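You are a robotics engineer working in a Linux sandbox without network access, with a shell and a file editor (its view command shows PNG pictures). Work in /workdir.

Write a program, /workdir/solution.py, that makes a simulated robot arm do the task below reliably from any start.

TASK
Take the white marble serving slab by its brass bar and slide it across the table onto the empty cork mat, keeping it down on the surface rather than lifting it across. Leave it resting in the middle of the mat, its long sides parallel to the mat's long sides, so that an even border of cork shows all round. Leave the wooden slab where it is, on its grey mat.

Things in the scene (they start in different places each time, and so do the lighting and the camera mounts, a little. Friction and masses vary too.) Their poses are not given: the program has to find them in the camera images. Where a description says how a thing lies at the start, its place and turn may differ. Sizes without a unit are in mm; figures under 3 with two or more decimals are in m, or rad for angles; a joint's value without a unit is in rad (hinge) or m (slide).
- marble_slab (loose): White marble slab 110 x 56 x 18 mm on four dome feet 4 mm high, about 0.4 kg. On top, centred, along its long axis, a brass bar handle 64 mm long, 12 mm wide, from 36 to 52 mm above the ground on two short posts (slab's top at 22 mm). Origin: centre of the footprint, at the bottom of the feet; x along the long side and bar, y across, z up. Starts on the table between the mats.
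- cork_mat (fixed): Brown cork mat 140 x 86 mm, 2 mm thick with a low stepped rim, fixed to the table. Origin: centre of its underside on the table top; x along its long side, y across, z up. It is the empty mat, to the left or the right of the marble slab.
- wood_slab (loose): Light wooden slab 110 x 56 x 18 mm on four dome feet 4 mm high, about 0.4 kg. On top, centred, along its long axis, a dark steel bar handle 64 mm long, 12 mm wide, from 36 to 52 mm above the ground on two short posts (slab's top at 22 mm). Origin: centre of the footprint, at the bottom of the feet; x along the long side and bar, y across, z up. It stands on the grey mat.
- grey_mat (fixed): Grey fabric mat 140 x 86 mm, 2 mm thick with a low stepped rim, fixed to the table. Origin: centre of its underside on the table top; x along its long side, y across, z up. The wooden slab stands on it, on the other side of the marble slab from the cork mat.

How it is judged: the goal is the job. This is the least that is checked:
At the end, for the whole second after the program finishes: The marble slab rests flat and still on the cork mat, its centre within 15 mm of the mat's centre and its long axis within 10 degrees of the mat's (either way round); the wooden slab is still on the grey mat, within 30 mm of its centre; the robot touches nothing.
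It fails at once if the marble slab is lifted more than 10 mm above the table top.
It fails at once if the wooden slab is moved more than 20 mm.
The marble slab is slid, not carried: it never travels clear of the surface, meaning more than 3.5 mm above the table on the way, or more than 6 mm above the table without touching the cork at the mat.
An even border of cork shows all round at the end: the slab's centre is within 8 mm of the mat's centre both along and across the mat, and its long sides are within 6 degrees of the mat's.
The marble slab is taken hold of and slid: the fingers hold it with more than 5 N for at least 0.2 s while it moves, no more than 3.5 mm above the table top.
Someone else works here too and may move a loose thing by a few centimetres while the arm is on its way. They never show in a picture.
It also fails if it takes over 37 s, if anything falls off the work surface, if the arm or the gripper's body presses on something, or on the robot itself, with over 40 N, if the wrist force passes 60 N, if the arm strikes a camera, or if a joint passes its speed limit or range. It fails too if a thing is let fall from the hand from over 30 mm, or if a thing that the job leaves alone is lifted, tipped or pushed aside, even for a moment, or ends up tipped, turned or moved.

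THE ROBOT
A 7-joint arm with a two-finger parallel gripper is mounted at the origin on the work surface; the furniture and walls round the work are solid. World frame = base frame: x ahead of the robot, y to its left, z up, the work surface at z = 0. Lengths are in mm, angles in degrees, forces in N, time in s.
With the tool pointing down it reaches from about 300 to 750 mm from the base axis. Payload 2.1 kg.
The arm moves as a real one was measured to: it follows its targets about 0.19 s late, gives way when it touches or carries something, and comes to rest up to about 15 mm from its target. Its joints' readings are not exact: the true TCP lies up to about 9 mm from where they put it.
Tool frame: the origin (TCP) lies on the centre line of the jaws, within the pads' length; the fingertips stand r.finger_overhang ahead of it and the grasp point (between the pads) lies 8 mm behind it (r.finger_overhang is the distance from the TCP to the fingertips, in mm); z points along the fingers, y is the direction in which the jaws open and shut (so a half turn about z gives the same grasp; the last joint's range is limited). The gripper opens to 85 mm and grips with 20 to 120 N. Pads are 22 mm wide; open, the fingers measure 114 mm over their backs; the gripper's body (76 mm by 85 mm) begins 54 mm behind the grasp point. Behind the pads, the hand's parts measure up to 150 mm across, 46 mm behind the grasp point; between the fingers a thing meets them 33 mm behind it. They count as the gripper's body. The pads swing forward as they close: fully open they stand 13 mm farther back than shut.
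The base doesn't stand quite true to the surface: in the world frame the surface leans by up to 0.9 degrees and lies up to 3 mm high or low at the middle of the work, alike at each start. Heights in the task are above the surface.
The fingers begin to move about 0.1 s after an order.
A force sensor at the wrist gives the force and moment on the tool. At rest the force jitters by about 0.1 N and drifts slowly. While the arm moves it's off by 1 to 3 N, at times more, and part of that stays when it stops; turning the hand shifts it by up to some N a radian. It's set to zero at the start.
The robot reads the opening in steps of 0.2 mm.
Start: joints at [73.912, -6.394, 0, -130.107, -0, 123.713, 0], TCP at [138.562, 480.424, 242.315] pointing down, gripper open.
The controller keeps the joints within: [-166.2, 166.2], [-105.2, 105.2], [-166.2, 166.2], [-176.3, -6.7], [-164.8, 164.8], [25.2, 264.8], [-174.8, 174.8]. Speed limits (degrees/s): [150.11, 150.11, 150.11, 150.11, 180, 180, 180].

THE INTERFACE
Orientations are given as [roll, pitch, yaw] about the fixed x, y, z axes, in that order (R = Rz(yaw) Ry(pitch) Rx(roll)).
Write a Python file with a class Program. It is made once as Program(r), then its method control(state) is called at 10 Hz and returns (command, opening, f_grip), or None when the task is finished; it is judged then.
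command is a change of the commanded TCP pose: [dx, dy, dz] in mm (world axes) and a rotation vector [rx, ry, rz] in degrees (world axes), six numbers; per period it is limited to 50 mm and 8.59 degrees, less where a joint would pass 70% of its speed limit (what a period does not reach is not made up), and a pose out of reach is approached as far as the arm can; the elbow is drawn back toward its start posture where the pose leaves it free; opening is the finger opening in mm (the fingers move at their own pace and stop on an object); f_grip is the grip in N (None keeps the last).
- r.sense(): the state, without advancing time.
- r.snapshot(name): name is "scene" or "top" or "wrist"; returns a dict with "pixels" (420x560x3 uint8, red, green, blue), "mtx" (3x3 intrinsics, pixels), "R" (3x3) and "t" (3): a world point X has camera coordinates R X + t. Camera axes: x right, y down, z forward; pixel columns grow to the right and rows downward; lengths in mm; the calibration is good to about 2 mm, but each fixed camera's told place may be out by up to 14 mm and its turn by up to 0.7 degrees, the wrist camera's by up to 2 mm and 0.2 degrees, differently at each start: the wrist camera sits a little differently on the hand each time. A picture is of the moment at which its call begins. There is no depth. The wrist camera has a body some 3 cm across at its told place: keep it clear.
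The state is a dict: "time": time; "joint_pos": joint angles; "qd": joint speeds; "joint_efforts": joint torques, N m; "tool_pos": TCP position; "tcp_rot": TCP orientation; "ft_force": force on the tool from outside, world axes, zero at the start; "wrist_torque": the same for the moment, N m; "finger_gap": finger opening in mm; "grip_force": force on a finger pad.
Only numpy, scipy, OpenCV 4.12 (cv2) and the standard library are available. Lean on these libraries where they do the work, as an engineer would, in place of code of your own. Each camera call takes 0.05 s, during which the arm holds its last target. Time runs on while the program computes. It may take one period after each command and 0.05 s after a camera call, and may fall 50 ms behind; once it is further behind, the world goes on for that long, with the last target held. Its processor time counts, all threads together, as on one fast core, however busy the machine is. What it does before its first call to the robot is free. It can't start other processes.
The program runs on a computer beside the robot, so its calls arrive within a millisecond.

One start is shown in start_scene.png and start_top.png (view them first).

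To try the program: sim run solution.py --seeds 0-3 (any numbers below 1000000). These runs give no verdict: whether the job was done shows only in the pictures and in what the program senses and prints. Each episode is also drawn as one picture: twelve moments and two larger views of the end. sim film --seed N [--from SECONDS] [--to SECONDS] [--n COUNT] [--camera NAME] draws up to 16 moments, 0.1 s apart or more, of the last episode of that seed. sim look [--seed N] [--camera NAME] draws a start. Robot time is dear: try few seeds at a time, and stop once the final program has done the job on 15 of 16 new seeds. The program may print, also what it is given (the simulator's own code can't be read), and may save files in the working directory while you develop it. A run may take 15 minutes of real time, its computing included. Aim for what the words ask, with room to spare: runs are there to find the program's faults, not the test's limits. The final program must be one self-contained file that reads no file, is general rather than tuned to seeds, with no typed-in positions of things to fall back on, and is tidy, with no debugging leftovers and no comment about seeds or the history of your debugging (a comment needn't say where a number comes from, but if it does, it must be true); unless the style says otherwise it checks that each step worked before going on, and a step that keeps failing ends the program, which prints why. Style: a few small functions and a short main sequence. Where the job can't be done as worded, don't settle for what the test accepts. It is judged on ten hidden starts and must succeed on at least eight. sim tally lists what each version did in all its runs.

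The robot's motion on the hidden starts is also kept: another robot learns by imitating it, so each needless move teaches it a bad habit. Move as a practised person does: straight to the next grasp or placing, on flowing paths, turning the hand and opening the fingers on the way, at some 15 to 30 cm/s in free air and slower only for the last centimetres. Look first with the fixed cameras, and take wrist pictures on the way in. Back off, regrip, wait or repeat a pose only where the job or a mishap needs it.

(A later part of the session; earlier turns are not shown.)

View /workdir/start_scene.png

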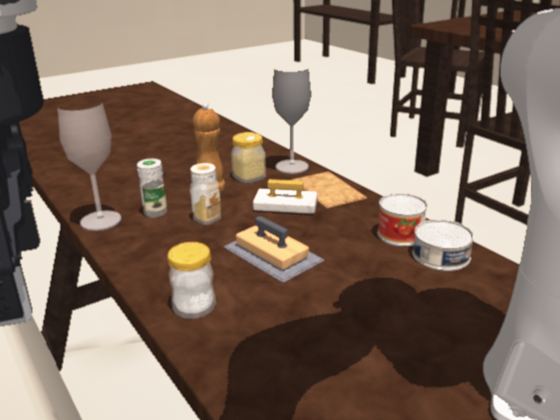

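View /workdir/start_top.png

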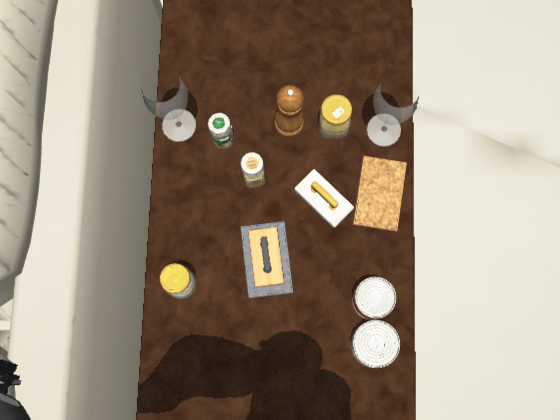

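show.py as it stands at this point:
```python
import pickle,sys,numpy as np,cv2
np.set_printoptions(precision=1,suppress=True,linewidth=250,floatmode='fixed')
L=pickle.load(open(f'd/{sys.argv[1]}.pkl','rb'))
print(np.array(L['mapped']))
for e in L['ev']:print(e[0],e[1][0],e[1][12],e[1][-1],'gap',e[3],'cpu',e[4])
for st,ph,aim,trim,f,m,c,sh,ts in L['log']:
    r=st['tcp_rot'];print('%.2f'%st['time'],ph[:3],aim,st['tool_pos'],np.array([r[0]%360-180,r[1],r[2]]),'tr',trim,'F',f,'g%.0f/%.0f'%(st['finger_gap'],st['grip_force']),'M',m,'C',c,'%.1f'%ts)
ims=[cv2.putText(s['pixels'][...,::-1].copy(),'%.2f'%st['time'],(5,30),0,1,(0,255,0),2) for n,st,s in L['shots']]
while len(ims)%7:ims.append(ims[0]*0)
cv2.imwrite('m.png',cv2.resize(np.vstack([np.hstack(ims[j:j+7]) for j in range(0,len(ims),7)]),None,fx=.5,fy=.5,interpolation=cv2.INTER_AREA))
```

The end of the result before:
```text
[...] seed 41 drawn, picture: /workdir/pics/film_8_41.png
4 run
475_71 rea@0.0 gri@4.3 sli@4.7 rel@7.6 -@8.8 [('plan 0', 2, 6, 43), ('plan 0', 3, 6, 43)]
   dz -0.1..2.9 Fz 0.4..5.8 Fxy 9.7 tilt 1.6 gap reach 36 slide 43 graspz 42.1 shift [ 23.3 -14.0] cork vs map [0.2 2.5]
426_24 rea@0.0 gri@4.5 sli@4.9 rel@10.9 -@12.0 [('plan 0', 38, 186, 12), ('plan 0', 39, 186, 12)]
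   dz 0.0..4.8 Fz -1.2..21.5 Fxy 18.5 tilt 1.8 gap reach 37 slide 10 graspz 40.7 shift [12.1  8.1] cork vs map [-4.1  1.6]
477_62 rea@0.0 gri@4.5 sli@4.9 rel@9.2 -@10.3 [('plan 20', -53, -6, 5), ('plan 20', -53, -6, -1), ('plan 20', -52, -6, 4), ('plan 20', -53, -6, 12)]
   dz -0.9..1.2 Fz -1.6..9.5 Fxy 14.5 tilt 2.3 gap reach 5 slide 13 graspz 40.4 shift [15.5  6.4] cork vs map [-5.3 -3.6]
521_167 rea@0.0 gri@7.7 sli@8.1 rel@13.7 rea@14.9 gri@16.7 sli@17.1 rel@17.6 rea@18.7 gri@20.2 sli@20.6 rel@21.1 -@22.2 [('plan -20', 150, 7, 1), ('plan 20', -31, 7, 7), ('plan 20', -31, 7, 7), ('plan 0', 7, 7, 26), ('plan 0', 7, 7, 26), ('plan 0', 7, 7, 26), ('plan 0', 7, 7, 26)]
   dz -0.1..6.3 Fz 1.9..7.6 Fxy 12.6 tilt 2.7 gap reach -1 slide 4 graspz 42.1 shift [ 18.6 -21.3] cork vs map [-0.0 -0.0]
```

```bash
cd /workdir; sim tally; python3 show.py 426_24 | grep sli | cut -c1-150 | sed -n '25,70p'; python3 show.py 521_167 | sed -n '1,150p' | awk 'NR<12||NR%2==0'
```

View /workdir/m.png

View /workdir/pics/film_8_34.png

```text
version 1, probe.py: 1 runs, on seeds 0; peak wrist force 0 N, highest fall 0 mm, largest shift of a thing to be left alone 0 mm
version 2, drv.py: 1 runs, on seeds 26; peak wrist force 2 N, highest fall 0 mm, largest shift of a thing to be left alone 0 mm
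version 3, dev.py: 2 runs, on seeds 20,26; peak wrist force 13 N, highest fall 0 mm, largest shift of a thing to be left alone 0 mm
version 4, dev.py: 4 runs, on seeds 16,26,34,41; peak wrist force 25 N, highest fall 0 mm, largest shift of a thing to be left alone 0 mm
The program as it stands hasn't run.
7.33 sli [326.0  74.3  42.9 126.8] [349.2  57.1  42.7] [ -1.7  -0.3 110.9] tr [-7.2 -5.1 -4.4  0.6 -0.8  0.4] F [ 5.1 -2.3  3.4] g11/63 M [438.0  32.3
7.43 sli [319.3  80.0  42.9 131.8] [342.5  61.4  42.8] [ -1.6  -0.2 115.8] tr [-7.2 -4.7 -4.4  0.6 -0.8  0.4] F [ 5.2 -3.2  4.5] g11/63 M [438.0  32.3
7.53 sli [312.7  86.2  42.9 136.6] [336.1  67.0  43.0] [ -1.7  -0.0 120.7] tr [-7.5 -4.6 -4.2  0.6 -0.8  0.4] F [ 4.4 -3.9  5.5] g11/63 M [438.0  32.3
7.63 sli [306.3  93.2  42.9 141.3] [329.8  73.5  43.2] [ -1.7   0.1 125.7] tr [-8.0 -4.9 -4.1  0.6 -0.8  0.4] F [ 5.4 -3.7  5.4] g11/63 M [438.0  32.3
7.73 sli [300.3 101.1  42.9 145.8] [323.3  80.2  43.5] [ -1.7   0.2 130.7] tr [-8.7 -5.3 -3.9  0.6 -0.8  0.4] F [ 4.7 -3.1  6.0] g11/63 M [438.0  32.3
7.83 sli [294.7 109.8  42.9 150.0] [316.6  86.7  43.7] [ -1.6   0.4 135.5] tr [-9.4 -5.7 -3.8  0.6 -0.8  0.4] F [ 5.8 -3.1  5.7] g11/63 M [438.0  32.3
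7.93 sli [289.8 119.4  42.9 153.9] [309.6  93.4  43.9] [ -1.6   0.5 140.2] tr [-10.0  -6.1  -3.7   0.6  -0.8   0.4] F [ 7.0 -2.6  4.9] g11/63 M [438.0
8.03 sli [285.6 129.7  42.9 157.5] [302.5 100.6  44.1] [ -1.5   0.5 144.6] tr [-10.5  -6.2  -3.7   0.6  -0.8   0.5] F [ 6.2 -3.4  5.2] g11/63 M [438.0
8.13 sli [282.4 140.5  42.9 160.8] [296.0 108.9  44.3] [ -1.5   0.6 148.8] tr [-10.7  -6.2  -3.5   0.6  -0.8   0.5] F [ 5.8 -6.1  6.0] g11/64 M [438.0
8.23 sli [280.3 151.8  42.9 163.7] [290.5 118.1  44.4] [ -1.4   0.7 152.7] tr [-10.8  -6.2  -3.4   0.6  -0.8   0.5] F [ 3.2 -7.9  5.4] g11/64 M [438.0
8.33 sli [279.4 163.1  42.9 166.4] [286.3 127.7  44.5] [ -1.4   0.8 156.4] tr [-10.9  -6.1  -3.0   0.6  -0.8   0.5] F [ 5.8 -6.8  7.8] g11/64 M [438.0
8.43 sli [279.8 174.4  42.9 168.8] [282.4 137.2  44.8] [ -1.3   0.9 159.7] tr [-10.8  -6.0  -2.7   0.6  -0.8   0.6] F [ 3.6 -6.1  6.9] g11/64 M [438.0
8.53 sli [281.5 185.3  42.9 171.0] [278.1 147.6  45.1] [ -1.3   1.0 162.7] tr [-10.3  -5.8  -2.7   0.6  -0.8   0.6] F [ 2.4 -5.3  4.8] g11/63 M [438.0
8.63 sli [283.0 201.6  42.9 173.3] [274.2 159.3  45.4] [ -1.2   1.2 165.6] tr [-8.8 -5.8 -2.8  0.6 -0.8  0.6] F [ 0.1 -4.6  3.4] g11/63 M [275.8 158.9
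8.78 sli [285.0 211.3  42.9 174.7] [273.4 174.8  45.3] [ -1.2   1.3 169.2] tr [-7.2 -5.8 -2.5  0.6 -0.8  0.7] F [ 0.5 -6.4  6.6] g11/64 M [275.8 158.9
8.88 sli [291.6 224.0  42.9 176.8] [275.2 181.6  45.0] [ -0.9   1.1 171.1] tr [-6.4 -5.3 -2.3  0.6 -0.8  0.7] F [-1.2 -8.6  6.9] g11/64 M [276.4 181.3
9.03 sli [296.3 231.5  42.9 178.0] [279.2 193.2  44.8] [ -0.5   0.7 173.6] tr [-6.4 -4.5 -1.3  0.6 -0.8  0.8] F [ -4.9 -17.9  21.5] g11/67 M [276.4 18
9.13 sli [303.6 241.1  42.9 179.7] [282.8 202.7  45.3] [ -0.5   0.7 174.9] tr [-6.4 -3.7 -1.7  0.6 -0.8  0.8] F [-1.5 -3.4  1.1] g11/63 M [284.0 202.3
9.28 sli [308.2 246.6  42.9 180.7] [289.0 219.3  46.0] [ -0.4   0.6 176.6] tr [-6.2 -2.9 -2.3  0.6 -0.8  0.9] F [-0.4 -1.0 -1.2] g11/62 M [284.0 202.3
9.38 sli [314.5 253.5  42.9 182.2] [294.2 232.0  45.6] [ -0.6   0.8 178.0] tr [-5.4 -2.9 -2.2  0.6 -0.8  1.0] F [ -3.8 -10.8   5.8] g11/64 M [295.7 23
9.53 sli [318.1 257.3  42.9 183.0] [298.9 238.9  45.6] [ -0.3   0.3 179.5] tr [-4.5 -2.6 -1.2  0.6 -0.8  1.1] F [ -7.9 -10.8  17.8] g11/66 M [295.7 23
9.63 sli [322.8 261.8  42.9 183.9] [300.6 240.3  46.0] [  -0.1    0.0 -179.5] tr [-3.2 -1.4 -0.5  0.6 -0.8  1.1] F [-7.8 -7.2 10.0] g11/64 M [301.6 23
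9.78 sli [325.1 264.0  42.9 184.4] [306.5 245.4  46.5] [  -0.1   -0.0 -177.8] tr [-1.8  0.1 -0.8  0.6 -0.8  1.2] F [-3.3 -4.1  2.7] g11/63 M [301.6 23
9.88 sli [327.4 265.7  42.9 184.6] [313.8 252.3  46.4] [  -0.3    0.2 -176.9] tr [-1.0  1.0  0.2  0.6 -0.8  1.3] F [-8.8 -8.5 14.8] g11/63 M [314.6 25
10.03 sli [327.9 266.0  42.9 184.6] [320.8 259.4  46.4] [  -0.1   -0.1 -176.0] tr [-0.3  1.8 -0.1  0.6 -0.8  1.3] F [-2.5 -2.3  1.8] g11/63 M [314.6 2
10.13 sli [328.4 265.8  42.9 184.7] [324.2 263.0  46.0] [  -0.2   -0.0 -175.6] tr [ 0.2  2.3  0.2  0.6 -0.8  1.3] F [-5.6 -5.2  7.1] g11/65 M [324.7 2
10.28 sli [328.6 265.7  42.9 184.7] [324.5 263.3  46.2] [  -0.2   -0.1 -175.4] tr [ 1.0  2.9  0.5  0.6 -0.8  1.3] F [-4.8 -4.9  6.7] g11/64 M [324.7 2
10.38 sli [328.8 265.6  42.9 184.7] [324.5 263.3  46.2] [  -0.2   -0.1 -175.3] tr [ 1.9  3.5  0.6  0.6 -0.8  1.3] F [-4.8 -4.4  5.7] g11/64 M [325.0 2
10.53 sli [328.8 265.6  42.9 184.7] [324.7 263.5  46.2] [  -0.2   -0.1 -175.2] tr [ 2.9  4.1  0.7  0.6 -0.8  1.3] F [-4.5 -4.4  5.3] g11/64 M [325.0 2
10.63 sli [328.8 265.6  42.9 184.7] [325.4 264.1  46.2] [  -0.2   -0.0 -175.1] tr [ 3.6  4.4  0.9  0.6 -0.8  1.2] F [-4.7 -4.2  5.9] g11/64 M [326.0 2
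10.78 sli [328.9 265.6  42.9 184.6] [326.8 265.2  46.2] [  -0.3    0.0 -174.9] tr [ 4.1  4.5  1.1  0.6 -0.8  1.1] F [-4.9 -4.1  6.0] g11/64 M [326.0 2
[[521.4 167.8   0.0 -30.0]
 [412.2 259.1   0.0   6.9]
 [576.7  12.8  -0.0  14.7]]
plan -20 [538.8 157.8  42.0 150.0] [427.0 180.5  42.0 104.0] [392.3 256.7  42.0   6.9] gap 1.486463804560202 cpu 0.2272673220000001
plan 20 [558.1 130.6  42.0 -30.7] [486.7 162.6  42.0  -5.6] [451.3 249.8  42.0   6.9] gap 7.317060213840605 cpu 0.09790456299999994
plan 20 [556.0 131.0  42.0 -30.7] [483.2 152.9  42.0 -10.3] [450.6 240.2  42.0   6.9] gap 6.990428092884386 cpu 0.05806704699999976
plan 0 [430.8 235.5  42.0   6.7] [430.8 236.6  42.0   6.8] [430.8 237.8  42.0   6.9] gap 26.14672962645426 cpu 0.0
plan 0 [429.8 236.4  42.0   6.7] [430.3 237.1  42.0   6.8] [430.8 237.8  42.0   6.9] gap 26.14672962645426 cpu 0.0010686010000000579
plan 0 [430.5 236.2  42.0   7.1] [430.6 237.0  42.0   7.0] [430.8 237.8  42.0   6.9] gap 26.14672962645426 cpu 0.004000814999999935
plan 0 [430.4 236.8  42.0   7.3] [430.6 237.3  42.0   7.1] [430.8 237.8  42.0   6.9] gap 26.14672962645426 cpu 0.0038592730000002184
0.00 rea [140.3 478.7 241.2  74.3] [138.5 480.1 241.2] [ 0.0  0.1 73.9] tr [ 0.0  0.0  0.0  0.0 -0.0  0.0] F [0.0 0.0 0.0] g85/0 M [521.4 167.8   0.0 -30.0] C [412.2 259.1   0.0   6.9] -inf
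0.90 rea [145.5 474.5 241.2  75.4] [138.5 480.1 241.2] [-0.0  0.1 73.9] tr [ 0.4 -0.3 -0.0  0.1 -0.0  0.1] F [ 0.1 -0.2  0.0] g85/0 M [521.4 167.8   0.0 -30.0] C [412.2 259.1   0.0   6.9] -inf
1.10 rea [164.9 458.8 241.2  79.5] [139.7 479.1 240.5] [ 0.0  0.2 74.3] tr [ 1.6 -1.3  0.2  0.1 -0.0  0.4] F [-0.4  0.1  0.2] g59/0 M [521.4 167.8   0.0 -30.0] C [412.2 259.1   0.0   6.9] -inf
1.30 rea [194.4 435.0 241.2  85.7] [154.1 470.5 237.3] [ 0.2  0.6 77.3] tr [ 1.1 -1.9  1.7  0.1 -0.0  0.4] F [-0.3  0.6 -0.2] g42/0 M [521.4 167.8   0.0 -30.0] C [412.2 259.1   0.0   6.9] -inf
1.50 rea [231.8 404.9 241.2  93.5] [182.8 451.1 236.7] [ 0.6  0.7 82.4] tr [-0.3 -3.7  4.0  0.1 -0.1  0.4] F [-1.1  0.7  0.4] g42/0 M [521.4 167.8   0.0 -30.0] C [412.2 259.1   0.0   6.9] -inf
1.70 rea [274.7 370.4 241.2 102.3] [219.0 422.6 239.6] [ 0.6  0.4 89.3] tr [-2.2 -5.9  5.2  0.2 -0.1  0.4] F [-0.3  0.9  0.7] g42/0 M [521.4 167.8   0.0 -30.0] C [412.2 259.1   0.0   6.9] -inf
1.90 rea [320.8 333.3 241.2 111.7] [259.6 387.0 242.5] [ 0.5  0.0 97.5] tr [-3.5 -7.5  4.9  0.2 -0.1  0.4] F [-1.4  0.6 -1.0] g42/0 M [521.4 167.8   0.0 -30.0] C [412.2 259.1   0.0   6.9] -inf
2.10 rea [379.3 286.2 241.2 123.4] [302.9 347.1 243.5] [  0.4  -0.3 106.5] tr [-3.6 -7.5  3.8  0.2 -0.1  0.4] F [ 0.1 -0.9  1.9] g42/0 M [521.4 167.8   0.0 -30.0] C [412.2 259.1   0.0   6.9] -inf
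2.35 rea [440.6 238.5 238.4 134.1] [351.3 298.3 241.9] [  0.5  -0.6 117.6] tr [-1.5 -4.7  3.3  0.2 -0.1  0.4] F [-1.0  0.7 -0.5] g42/0 M [541.8 157.5   0.0 -30.0] C [432.5 248.8   0.0   6.9] -inf
2.60 rea [496.0 196.0 221.1 142.7] [403.8 249.4 243.8] [ -0.1  -1.1 128.9] tr [ 2.4  0.7  1.9  0.1 -0.1  0.4] F [-2.4 -2.1  0.9] g42/0 M [541.5 157.0   0.0 -30.0] C [432.2 248.4   0.0   6.9] -inf
2.85 rea [514.4 181.7 210.7 144.4] [464.0 204.8 235.8] [ -0.3  -0.7 138.5] tr [ 5.9  6.1 -0.3  0.0 -0.2  0.6] F [-1.5  1.3 -0.3] g42/0 M [540.9 140.8   0.3 -30.7] C [431.4 247.4   0.0   6.9] 2.9
3.24 rea [515.7 180.1 210.7 138.4] [512.9 179.8 205.5] [  1.1  -0.1 144.4] tr [ 7.4  7.5  1.5  0.1 -0.3  0.6] F [ 0.5  0.0 -1.0] g42/0 M [540.9 139.6   2.3 -31.0] C [431.0 246.1   0.0   6.9] 3.1
3.49 rea [518.1 177.3 210.7 127.8] [516.8 185.1 208.3] [  0.7   0.1 141.1] tr [ 7.0  5.6  3.2  0.1 -0.3  0.5] F [ 0.0 -0.3  0.7] g42/0 M [541.1 139.4   3.7 -31.0] C [431.2 244.1   0.0   6.9] 3.3
3.74 rea [521.3 173.4 210.7 113.7] [520.8 180.5 210.1] [  0.4   0.2 131.7] tr [ 5.4  4.0  3.6  0.2 -0.3  0.5] F [-0.3  0.1 -0.1] g42/0 M [541.1 139.5   3.6 -31.0] C [431.4 243.5   0.0   6.9] 3.6
3.99 rea [525.1 168.8 210.7  96.8] [523.0 175.2 210.2] [  0.3   0.2 118.5] tr [ 4.1  3.4  3.9  0.2 -0.3  0.5] F [-0.2 -0.8 -0.0] g42/0 M [541.0 139.6   4.2 -31.0] C [431.5 243.1   0.0   6.9] 3.8
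4.24 rea [529.5 163.6 210.7  78.0] [525.2 170.3 210.5] [  0.2   0.2 102.7] tr [ 3.6  3.1  4.0  0.2 -0.3  0.5] F [-0.6 -0.6  0.3] g42/0 M [541.0 139.7   3.8 -31.0] C [431.6 240.6   0.0   6.9] 4.1
4.49 rea [534.0 158.1 210.7  58.3] [528.2 165.0 211.6] [ 0.0  0.1 86.0] tr [ 3.6  2.9  3.7  0.2 -0.3  0.5] F [0.3 0.2 0.1] g42/0 M [540.7 139.6   4.2 -31.1] C [431.5 239.5   0.0   6.9] 4.3
4.74 rea [538.6 152.6 210.3  38.5] [531.6 159.2 213.0] [-0.1 -0.0 69.2] tr [ 4.1  3.0  2.7  0.2 -0.3  0.4] F [ 0.4 -1.2  0.3] g42/0 M [540.6 139.7   3.5 -31.0] C [431.5 238.9   0.0   6.9] 4.6
4.99 rea [543.1 147.1 205.1  19.6] [535.9 153.1 212.9] [-0.2 -0.1 52.5] tr [ 4.9  3.4  1.6  0.2 -0.3  0.3] F [-0.0 -0.7  0.4] g42/0 M [540.7 139.7   3.0 -31.0] C [431.4 239.1   0.0   6.9] 4.8
5.24 rea [547.4 142.1 194.8   2.5] [539.8 147.0 208.2] [-0.3  0.3 35.7] tr [ 5.8  4.1  1.0  0.2 -0.3  0.2] F [-0.6  0.5  0.5] g42/0 M [540.9 139.8   2.6 -30.8] C [431.3 239.2   0.0   6.9] 5.1
5.49 rea [551.2 137.5 180.6 -12.0] [544.8 142.4 198.3] [-0.4  0.3 19.0] tr [ 6.7  4.6  0.7  0.2 -0.3  0.0] F [-0.3 -0.1  0.6] g42/0 M [540.8 139.7   3.2 -31.0] C [431.3 239.3   0.0   6.9] 5.3
5.74 rea [554.4 133.9 163.1 -22.9] [549.6 138.3 184.1] [-0.6  0.1  2.2] tr [ 7.1  4.7  0.6  0.2 -0.3 -0.2] F [-0.9 -0.3  0.3] g42/0 M [541.0 139.8   2.3 -30.8] C [431.2 239.4   0.0   6.9] 5.6
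5.99 rea [556.5 131.2 143.8 -29.4] [554.1 134.8 167.6] [ -0.7  -0.0 -14.6] tr [ 7.1  4.5  0.5  0.2 -0.3 -0.5] F [ 0.8 -0.9  0.3] g42/0 M [540.7 139.8   2.5 -30.8] C [431.2 239.4   0.0   6.9] 5.8
6.24 rea [557.4 129.7 123.8 -30.8] [557.9 132.5 149.0] [ -0.8  -0.2 -26.5] tr [ 6.3  4.2  0.3  0.4 -0.4 -1.0] F [-0.6  0.3  0.0] g42/0 M [540.2 139.8   2.7 -30.8] C [431.1 239.3   0.0   6.9] 6.1
6.49 rea [557.4 129.7 103.7 -30.8] [560.8 131.1 129.2] [ -0.8  -0.2 -30.3] tr [ 4.7  3.6  0.1  0.8 -0.5 -1.4] F [ 0.7 -1.3  0.9] g42/0 M [540.0 140.1   2.3 -30.8] C [431.1 239.4   0.0   6.9] 6.3
6.74 rea [557.1 130.0  84.8 -30.8] [560.2 130.2 108.4] [ -0.5  -0.1 -31.2] tr [ 3.1  3.2 -0.0  1.0 -0.6 -1.2] F [-0.1  0.5  0.0] g42/0 M [539.7 140.3   1.8 -30.7] C [431.0 239.0   0.0   6.9] 6.6
6.99 rea [556.8 130.2  68.3 -30.7] [558.1 130.2  89.1] [ -0.2  -0.0 -31.6] tr [ 2.4  3.1 -0.2  1.1 -0.6 -0.9] F [ 0.1  0.0 -0.1] g42/0 M [539.4 140.6   1.8 -30.7] C [431.0 238.6   0.0   6.9] 6.8
7.24 rea [556.4 130.6  55.3 -30.7] [556.7 130.7  72.1] [ -0.1  -0.0 -31.7] tr [ 2.3  2.8 -0.3  1.2 -0.6 -0.4] F [ 0.3 -0.5 -0.1] g42/0 M [539.1 141.0   1.8 -30.7] C [430.9 238.3   0.0   6.9] 7.1
7.49 rea [556.2 130.8  46.6 -30.8] [556.2 131.1  58.2] [ -0.0  -0.0 -31.5] tr [ 2.5  2.5 -0.5  1.2 -0.6  0.0] F [ 0.1 -0.3  1.1] g42/0 M [538.9 141.2   1.6 -30.8] C [430.9 238.1   0.0   6.9] 7.3
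7.74 gri [556.0 131.0  44.1 -30.7] [556.0 131.3  48.3] [  0.1   0.1 -31.2] tr [ 2.6  2.2 -0.7  1.2 -0.7  0.3] F [0.0 0.0 0.0] g42/0 M [538.6 141.5   1.6 -30.7] C [430.8 237.8   0.0   6.9] 7.6
7.94 gri [556.0 131.0  44.1 -30.7] [555.8 131.8  44.3] [  0.2   0.2 -31.1] tr [ 2.7  1.9 -0.8  1.1 -0.7  0.5] F [-0.5  0.4 -0.4] g29/0 M [538.6 141.5   1.6 -30.7] C [430.8 237.8   0.0   6.9] 7.6
8.14 sli [555.1 130.8  44.1 -30.5] [555.8 132.0  43.7] [  0.4   0.4 -31.1] tr [ 2.8  1.4 -0.7  0.9 -0.7  0.7] F [-2.3 -0.6  4.8] g11/61 M [538.6 141.5   1.6 -30.7] C [430.8 237.8   0.0   6.9] 7.6
8.34 sli [547.9 129.5  44.1 -28.9] [555.7 131.8  43.7] [  0.5   0.5 -31.1] tr [ 3.0  0.9 -0.6  0.9 -0.7  0.8] F [-2.2  0.1  4.5] g11/61 M [538.6 141.5   1.6 -30.7] C [430.8 237.8   0.0   6.9] 7.6
8.54 sli [534.8 127.5  44.1 -25.9] [554.9 131.6  43.7] [  0.9   0.2 -30.2] tr [ 2.7  0.4 -0.9  0.9 -0.7  0.9] F [1.8 1.2 3.2] g11/61 M [538.6 141.5   1.6 -30.7] C [430.8 237.8   0.0   6.9] 7.6
8.74 sli [517.5 127.2  44.1 -21.6] [552.8 132.7  44.6] [  1.7  -0.8 -28.0] tr [ 1.5 -1.0 -1.3  0.9 -0.7  1.0] F [6.8 1.7 3.2] g11/61 M [538.6 141.5   1.6 -30.7] C [430.8 237.8   0.0   6.9] 7.6
8.94 sli [499.2 134.6  44.1 -16.2] [540.3 131.5  45.7] [  2.1  -1.5 -24.3] tr [-0.6 -4.2 -1.4  0.9 -0.7  1.0] F [7.7 2.4 4.6] g11/61 M [538.6 141.5   1.6 -30.7] C [430.8 237.8   0.0   6.9] 7.6
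9.14 sli [484.5 150.8  44.1 -10.8] [518.7 131.1  46.4] [  2.0  -1.8 -19.4] tr [-3.7 -7.3 -1.6  0.9 -0.7  1.0] F [7.1 0.4 3.3] g11/61 M [538.6 141.5   1.6 -30.7] C [430.8 237.8   0.0   6.9] 7.6
9.39 sli [470.8 176.5  44.1  -5.1] [493.2 142.7  46.5] [  1.6  -1.8 -12.5] tr [-5.6 -8.0 -1.8  0.9 -0.7  1.0] F [ 6.0 -2.5  3.0] g11/61 M [489.9 139.8   4.8 -16.2] C [430.8 237.8   0.0   6.9] 7.6
9.64 sli [461.3 202.3  44.1  -0.4] [478.7 163.1  46.1] [ 1.1 -1.6 -6.2] tr [-6.7 -7.7 -1.8  0.9 -0.7  1.0] F [ 5.6 -6.3  5.6] g11/62 M [468.0 152.9   4.3  -9.3] C [430.8 237.8   0.0   6.9] 7.6
9.89 sli [454.6 223.6  44.1   3.2] [469.7 186.3  46.7] [ 0.7 -1.8 -0.9] tr [-8.4 -6.9 -1.2  0.9 -0.7  1.0] F [  5.5 -11.3   7.4] g11/63 M [456.0 172.9   3.8  -3.3] C [430.8 237.8   0.0   6.9] 7.6
10.14 sli [450.4 237.1  44.1   5.4] [462.1 206.5  48.2] [ 0.6 -2.0  2.9] tr [-10.5  -4.6  -0.6   0.9  -0.7   0.9] F [ 6.2 -9.7  7.1] g11/62 M [449.3 190.7   4.5   1.7] C [430.8 237.8   0.0   6.9] 7.6
10.39 sli [449.3 240.3  44.1   6.1] [451.0 230.3  48.5] [ 0.7 -2.0  5.9] tr [-10.8  -2.3  -0.1   0.9  -0.7   0.6] F [ 5.4 -6.8  5.9] g11/62 M [438.7 215.4   5.5   5.0] C [430.8 237.8   0.0   6.9] 7.6
10.64 sli [449.3 240.3  44.1   6.1] [448.8 234.7  48.5] [ 0.7 -2.0  6.5] tr [-10.4   0.2   0.3   0.9  -0.7   0.3] F [ 3.0 -6.0  6.1] g11/62 M [430.5 231.5   6.4   7.2] C [430.8 237.8   0.0   6.9] 7.6
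10.89 sli [449.3 240.2  44.1   6.2] [448.8 234.8  48.7] [ 0.7 -2.0  6.5] tr [-10.2   3.0   0.4   0.9  -0.7   0.1] F [ 3.0 -6.7  5.0] g11/62 M [430.3 232.2   6.6   7.1] C [430.8 237.8   0.0   6.9] 7.6
11.14 sli [449.4 240.2  44.1   6.2] [448.1 236.4  48.9] [ 0.7 -1.9  6.7] tr [-9.7  5.2  0.3  0.9 -0.7 -0.2] F [ 3.0 -5.9  3.5] g11/62 M [430.1 232.4   6.8   7.2] C [430.8 237.8   0.0   6.9] 7.6
11.39 sli [449.2 240.2  44.1   6.3] [447.3 238.6  48.9] [ 0.7 -1.9  7.0] tr [-8.7  6.1  0.0  0.9 -0.7 -0.6] F [ 1.9 -5.5  3.4] g11/61 M [429.2 235.1   6.7   7.3] C [430.8 237.8   0.0   6.9] 7.6
11.64 sli [449.3 240.2  44.1   6.4] [447.6 238.5  48.6] [ 0.6 -1.8  6.9] tr [-7.8  7.0 -0.2  0.9 -0.7 -0.9] F [ 1.1 -4.9  3.8] g11/61 M [428.9 236.0   6.6   7.3] C [430.8 237.8   0.0   6.9] 7.6
11.89 sli [449.4 240.2  44.1   6.5] [447.7 238.4  48.5] [ 0.6 -1.7  6.8] tr [-7.0  7.8 -0.3  0.9 -0.7 -1.1] F [ 0.8 -4.9  3.9] g11/61 M [429.0 235.9   6.5   7.3] C [430.8 237.8   0.0   6.9] 7.6
12.14 sli [449.5 240.3  44.1   6.4] [447.9 238.4  48.3] [ 0.5 -1.6  6.7] tr [-6.3  8.7 -0.4  0.9 -0.7 -1.2] F [ 0.3 -5.3  4.0] g11/62 M [429.0 235.8   6.2   7.2] C [430.8 237.8   0.0   6.9] 7.6
12.39 sli [449.6 240.3  44.1   6.4] [448.1 238.4  48.1] [ 0.5 -1.4  6.6] tr [-5.5  9.7 -0.5  0.9 -0.7 -1.3] F [ 0.3 -5.7  4.3] g11/62 M [429.1 235.8   6.0   7.1] C [430.8 237.8   0.0   6.9] 7.6
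12.64 sli [449.7 240.3  44.1   6.4] [448.2 238.5  48.0] [ 0.4 -1.4  6.5] tr [-4.8 10.6 -0.5  0.9 -0.7 -1.4] F [-0.0 -5.8  4.4] g11/62 M [429.2 235.8   5.8   7.0] C [430.8 237.8   0.0   6.9] 7.6
12.89 sli [449.8 240.3  44.1   6.3] [448.3 238.6  47.8] [ 0.3 -1.3  6.5] tr [-4.1 11.4 -0.5  0.9 -0.7 -1.4] F [ 0.0 -6.3  4.4] g11/62 M [429.2 235.9   5.7   7.0] C [430.8 237.8   0.0   6.9] 7.6
13.14 sli [449.9 240.4  44.1   6.3] [448.4 238.6  47.7] [ 0.2 -1.2  6.4] tr [-3.5 12.3 -0.5  0.9 -0.7 -1.5] F [-0.5 -6.7  4.8] g11/62 M [429.3 235.9   5.4   7.0] C [430.8 237.8   0.0   6.9] 7.6
13.39 sli [450.0 240.4  44.1   6.2] [448.5 238.7  47.6] [ 0.2 -1.1  6.4] tr [-2.8 13.2 -0.4  0.9 -0.7 -1.5] F [-0.7 -7.1  4.8] g11/62 M [429.3 236.0   5.3   7.0] C [430.8 237.8   0.0   6.9] 7.6
13.64 sli [450.0 240.5  44.1   6.2] [448.6 238.8  47.6] [ 0.1 -1.0  6.3] tr [-2.1 14.0 -0.3  0.9 -0.7 -1.6] F [-1.1 -7.2  5.0] g11/62 M [429.3 236.0   5.3   7.0] C [430.8 237.8   0.0   6.9] 7.6
13.89 rel [448.6 239.0  47.6   6.2] [448.7 238.9  47.6] [ 0.0 -0.9  6.2] tr [-0.0  0.0  0.0  0.9 -0.2 -1.5] F [-1.7 -6.2  4.8] g11/62 M [429.4 236.3   5.3   6.9] C [430.8 237.8   0.0   6.9] 7.6
14.09 rel [448.6 239.0  60.5   6.2] [448.5 238.9  47.3] [ 0.4 -0.7  5.3] tr [ 0.1  0.0  0.1  0.7  0.1 -1.2] F [-0.3 -0.2 -0.1] g32/0 M [429.4 236.3   5.3   6.9] C [430.8 237.8   0.0   6.9] 7.6
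14.29 rel [448.6 239.0  87.0   6.2] [449.1 239.0  48.1] [ 0.5 -0.7  5.1] tr [-0.0  0.1  0.3  0.4  0.4 -0.6] F [-0.8 -0.2 -0.6] g32/0 M [429.4 236.3   5.3   6.9] C [430.8 237.8   0.0   6.9] 7.6
14.49 rel [448.6 239.0 109.0   6.2] [451.2 239.8  62.6] [ 0.2 -0.3  5.1] tr [-1.0 -0.2  0.9  0.2  0.6 -0.1] F [-1.6 -0.1 -1.0] g32/0 M [429.4 236.3   5.3   6.9] C [430.8 237.8   0.0   6.9] 7.6
14.69 rel [448.6 239.0 112.6   6.2] [453.2 240.4  91.2] [ 0.1 -0.2  5.5] tr [-3.1 -0.8  2.8  0.2  0.7  0.4] F [-0.1 -0.5  1.1] g32/0 M [429.4 236.3   5.3   6.9] C [430.8 237.8   0.0   6.9] 7.6
14.89 rea [448.6 239.0 112.6   6.2] [452.5 239.6 110.0] [ 0.1 -0.4  5.9] tr [-5.1 -1.2  4.9  0.1  0.9  0.6] F [-0.6  0.0  0.5] g32/0 M [430.8 235.5  10.4   6.7] C [430.8 237.8   0.0   6.9] 7.6
15.19 rea [443.7 238.0 112.6   6.4] [450.7 238.6 112.3] [-0.1 -0.0  6.2] tr [-6.3 -1.1  5.0  0.1  1.0  0.6] F [-0.4  0.3 -0.2] g42/0 M [430.7 235.5  13.7   6.7] C [430.8 237.8   0.0   6.9] 15.0
15.44 rea [434.7 236.2 100.8   6.5] [447.4 237.5 110.4] [-0.2  0.3  6.4] tr [-7.3 -0.7  5.9  0.2  0.9  0.6] F [ 0.1  0.3 -0.1] g42/0 M [430.8 235.4  10.0   6.4] C [430.8 237.8   0.0   6.9] 15.3
15.69 rea [430.7 235.4  69.0   6.6] [435.4 234.3 104.3] [-0.6  1.2  6.7] tr [-7.5  0.1  6.1  0.5  0.4  0.5] F [-0.4 -0.3  0.1] g42/0 M [430.7 235.4   8.1   6.6] C [430.8 237.8   0.0   6.9] 15.5
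15.94 rea [430.5 235.6  50.5   6.7] [424.8 231.5  84.4] [-0.4  0.8  7.0] tr [-5.0  1.9  5.2  0.8 -0.0  0.3] F [-1.9 -0.9 -0.0] g42/0 M [430.4 235.8   8.1   6.8] C [430.8 237.8   0.0   6.9] 15.8
16.19 rea [430.3 236.0  48.4   6.8] [423.2 231.6  59.5] [-0.1  0.5  7.0] tr [-1.2  3.9  1.8  0.9 -0.2  0.1] F [ 0.2 -0.4 -1.1] g42/0 M [430.2 236.1   5.2   6.8] C [430.8 237.8   0.0   6.9] 16.0
16.44 rea [429.9 236.2  47.6   6.7] [424.2 232.5  50.3] [0.0 0.3 7.0] tr [ 2.0  5.7  0.8  0.9 -0.4 -0.0] F [-0.3 -0.1 -0.4] g42/0 M [429.8 236.4   5.1   6.7] C [430.8 237.8   0.0   6.9] 16.3
16.69 gri [429.8 236.4  47.3   6.7] [427.0 234.7  49.9] [ 0.1 -0.0  7.1] tr [ 3.9  6.7 -0.1  0.8 -0.4 -0.2] F [0.0 0.0 0.0] g42/0 M [429.6 236.5   5.0   6.8] C [430.8 237.8   0.0   6.9] 16.5
16.89 gri [429.8 236.4  47.3   6.7] [428.6 236.1  49.3] [ 0.2 -0.1  7.2] tr [ 4.7  6.9 -1.2  0.8 -0.4 -0.4] F [-0.2 -0.8 -0.2] g29/0 M [429.6 236.5   5.0   6.8] C [430.8 237.8   0.0   6.9] 16.5
17.09 sli [430.0 236.6  47.3   6.8] [429.5 236.5  48.6] [ 0.2 -0.0  7.1] tr [ 4.9  6.8 -1.3  0.7 -0.4 -0.6] F [-3.3 -2.7  6.1] g11/61 M [429.6 236.5   5.0   6.8] C [430.8 237.8   0.0   6.9] 16.5
17.34 sli [430.5 237.6  47.3   7.0] [429.6 236.6  48.7] [ 0.2 -0.0  7.1] tr [ 5.1  6.8 -1.0  0.7 -0.4 -0.8] F [-3.7 -2.8  5.7] g11/61 M [429.8 236.6   5.1   6.9] C [430.8 237.8   0.0   6.9] 16.5
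```

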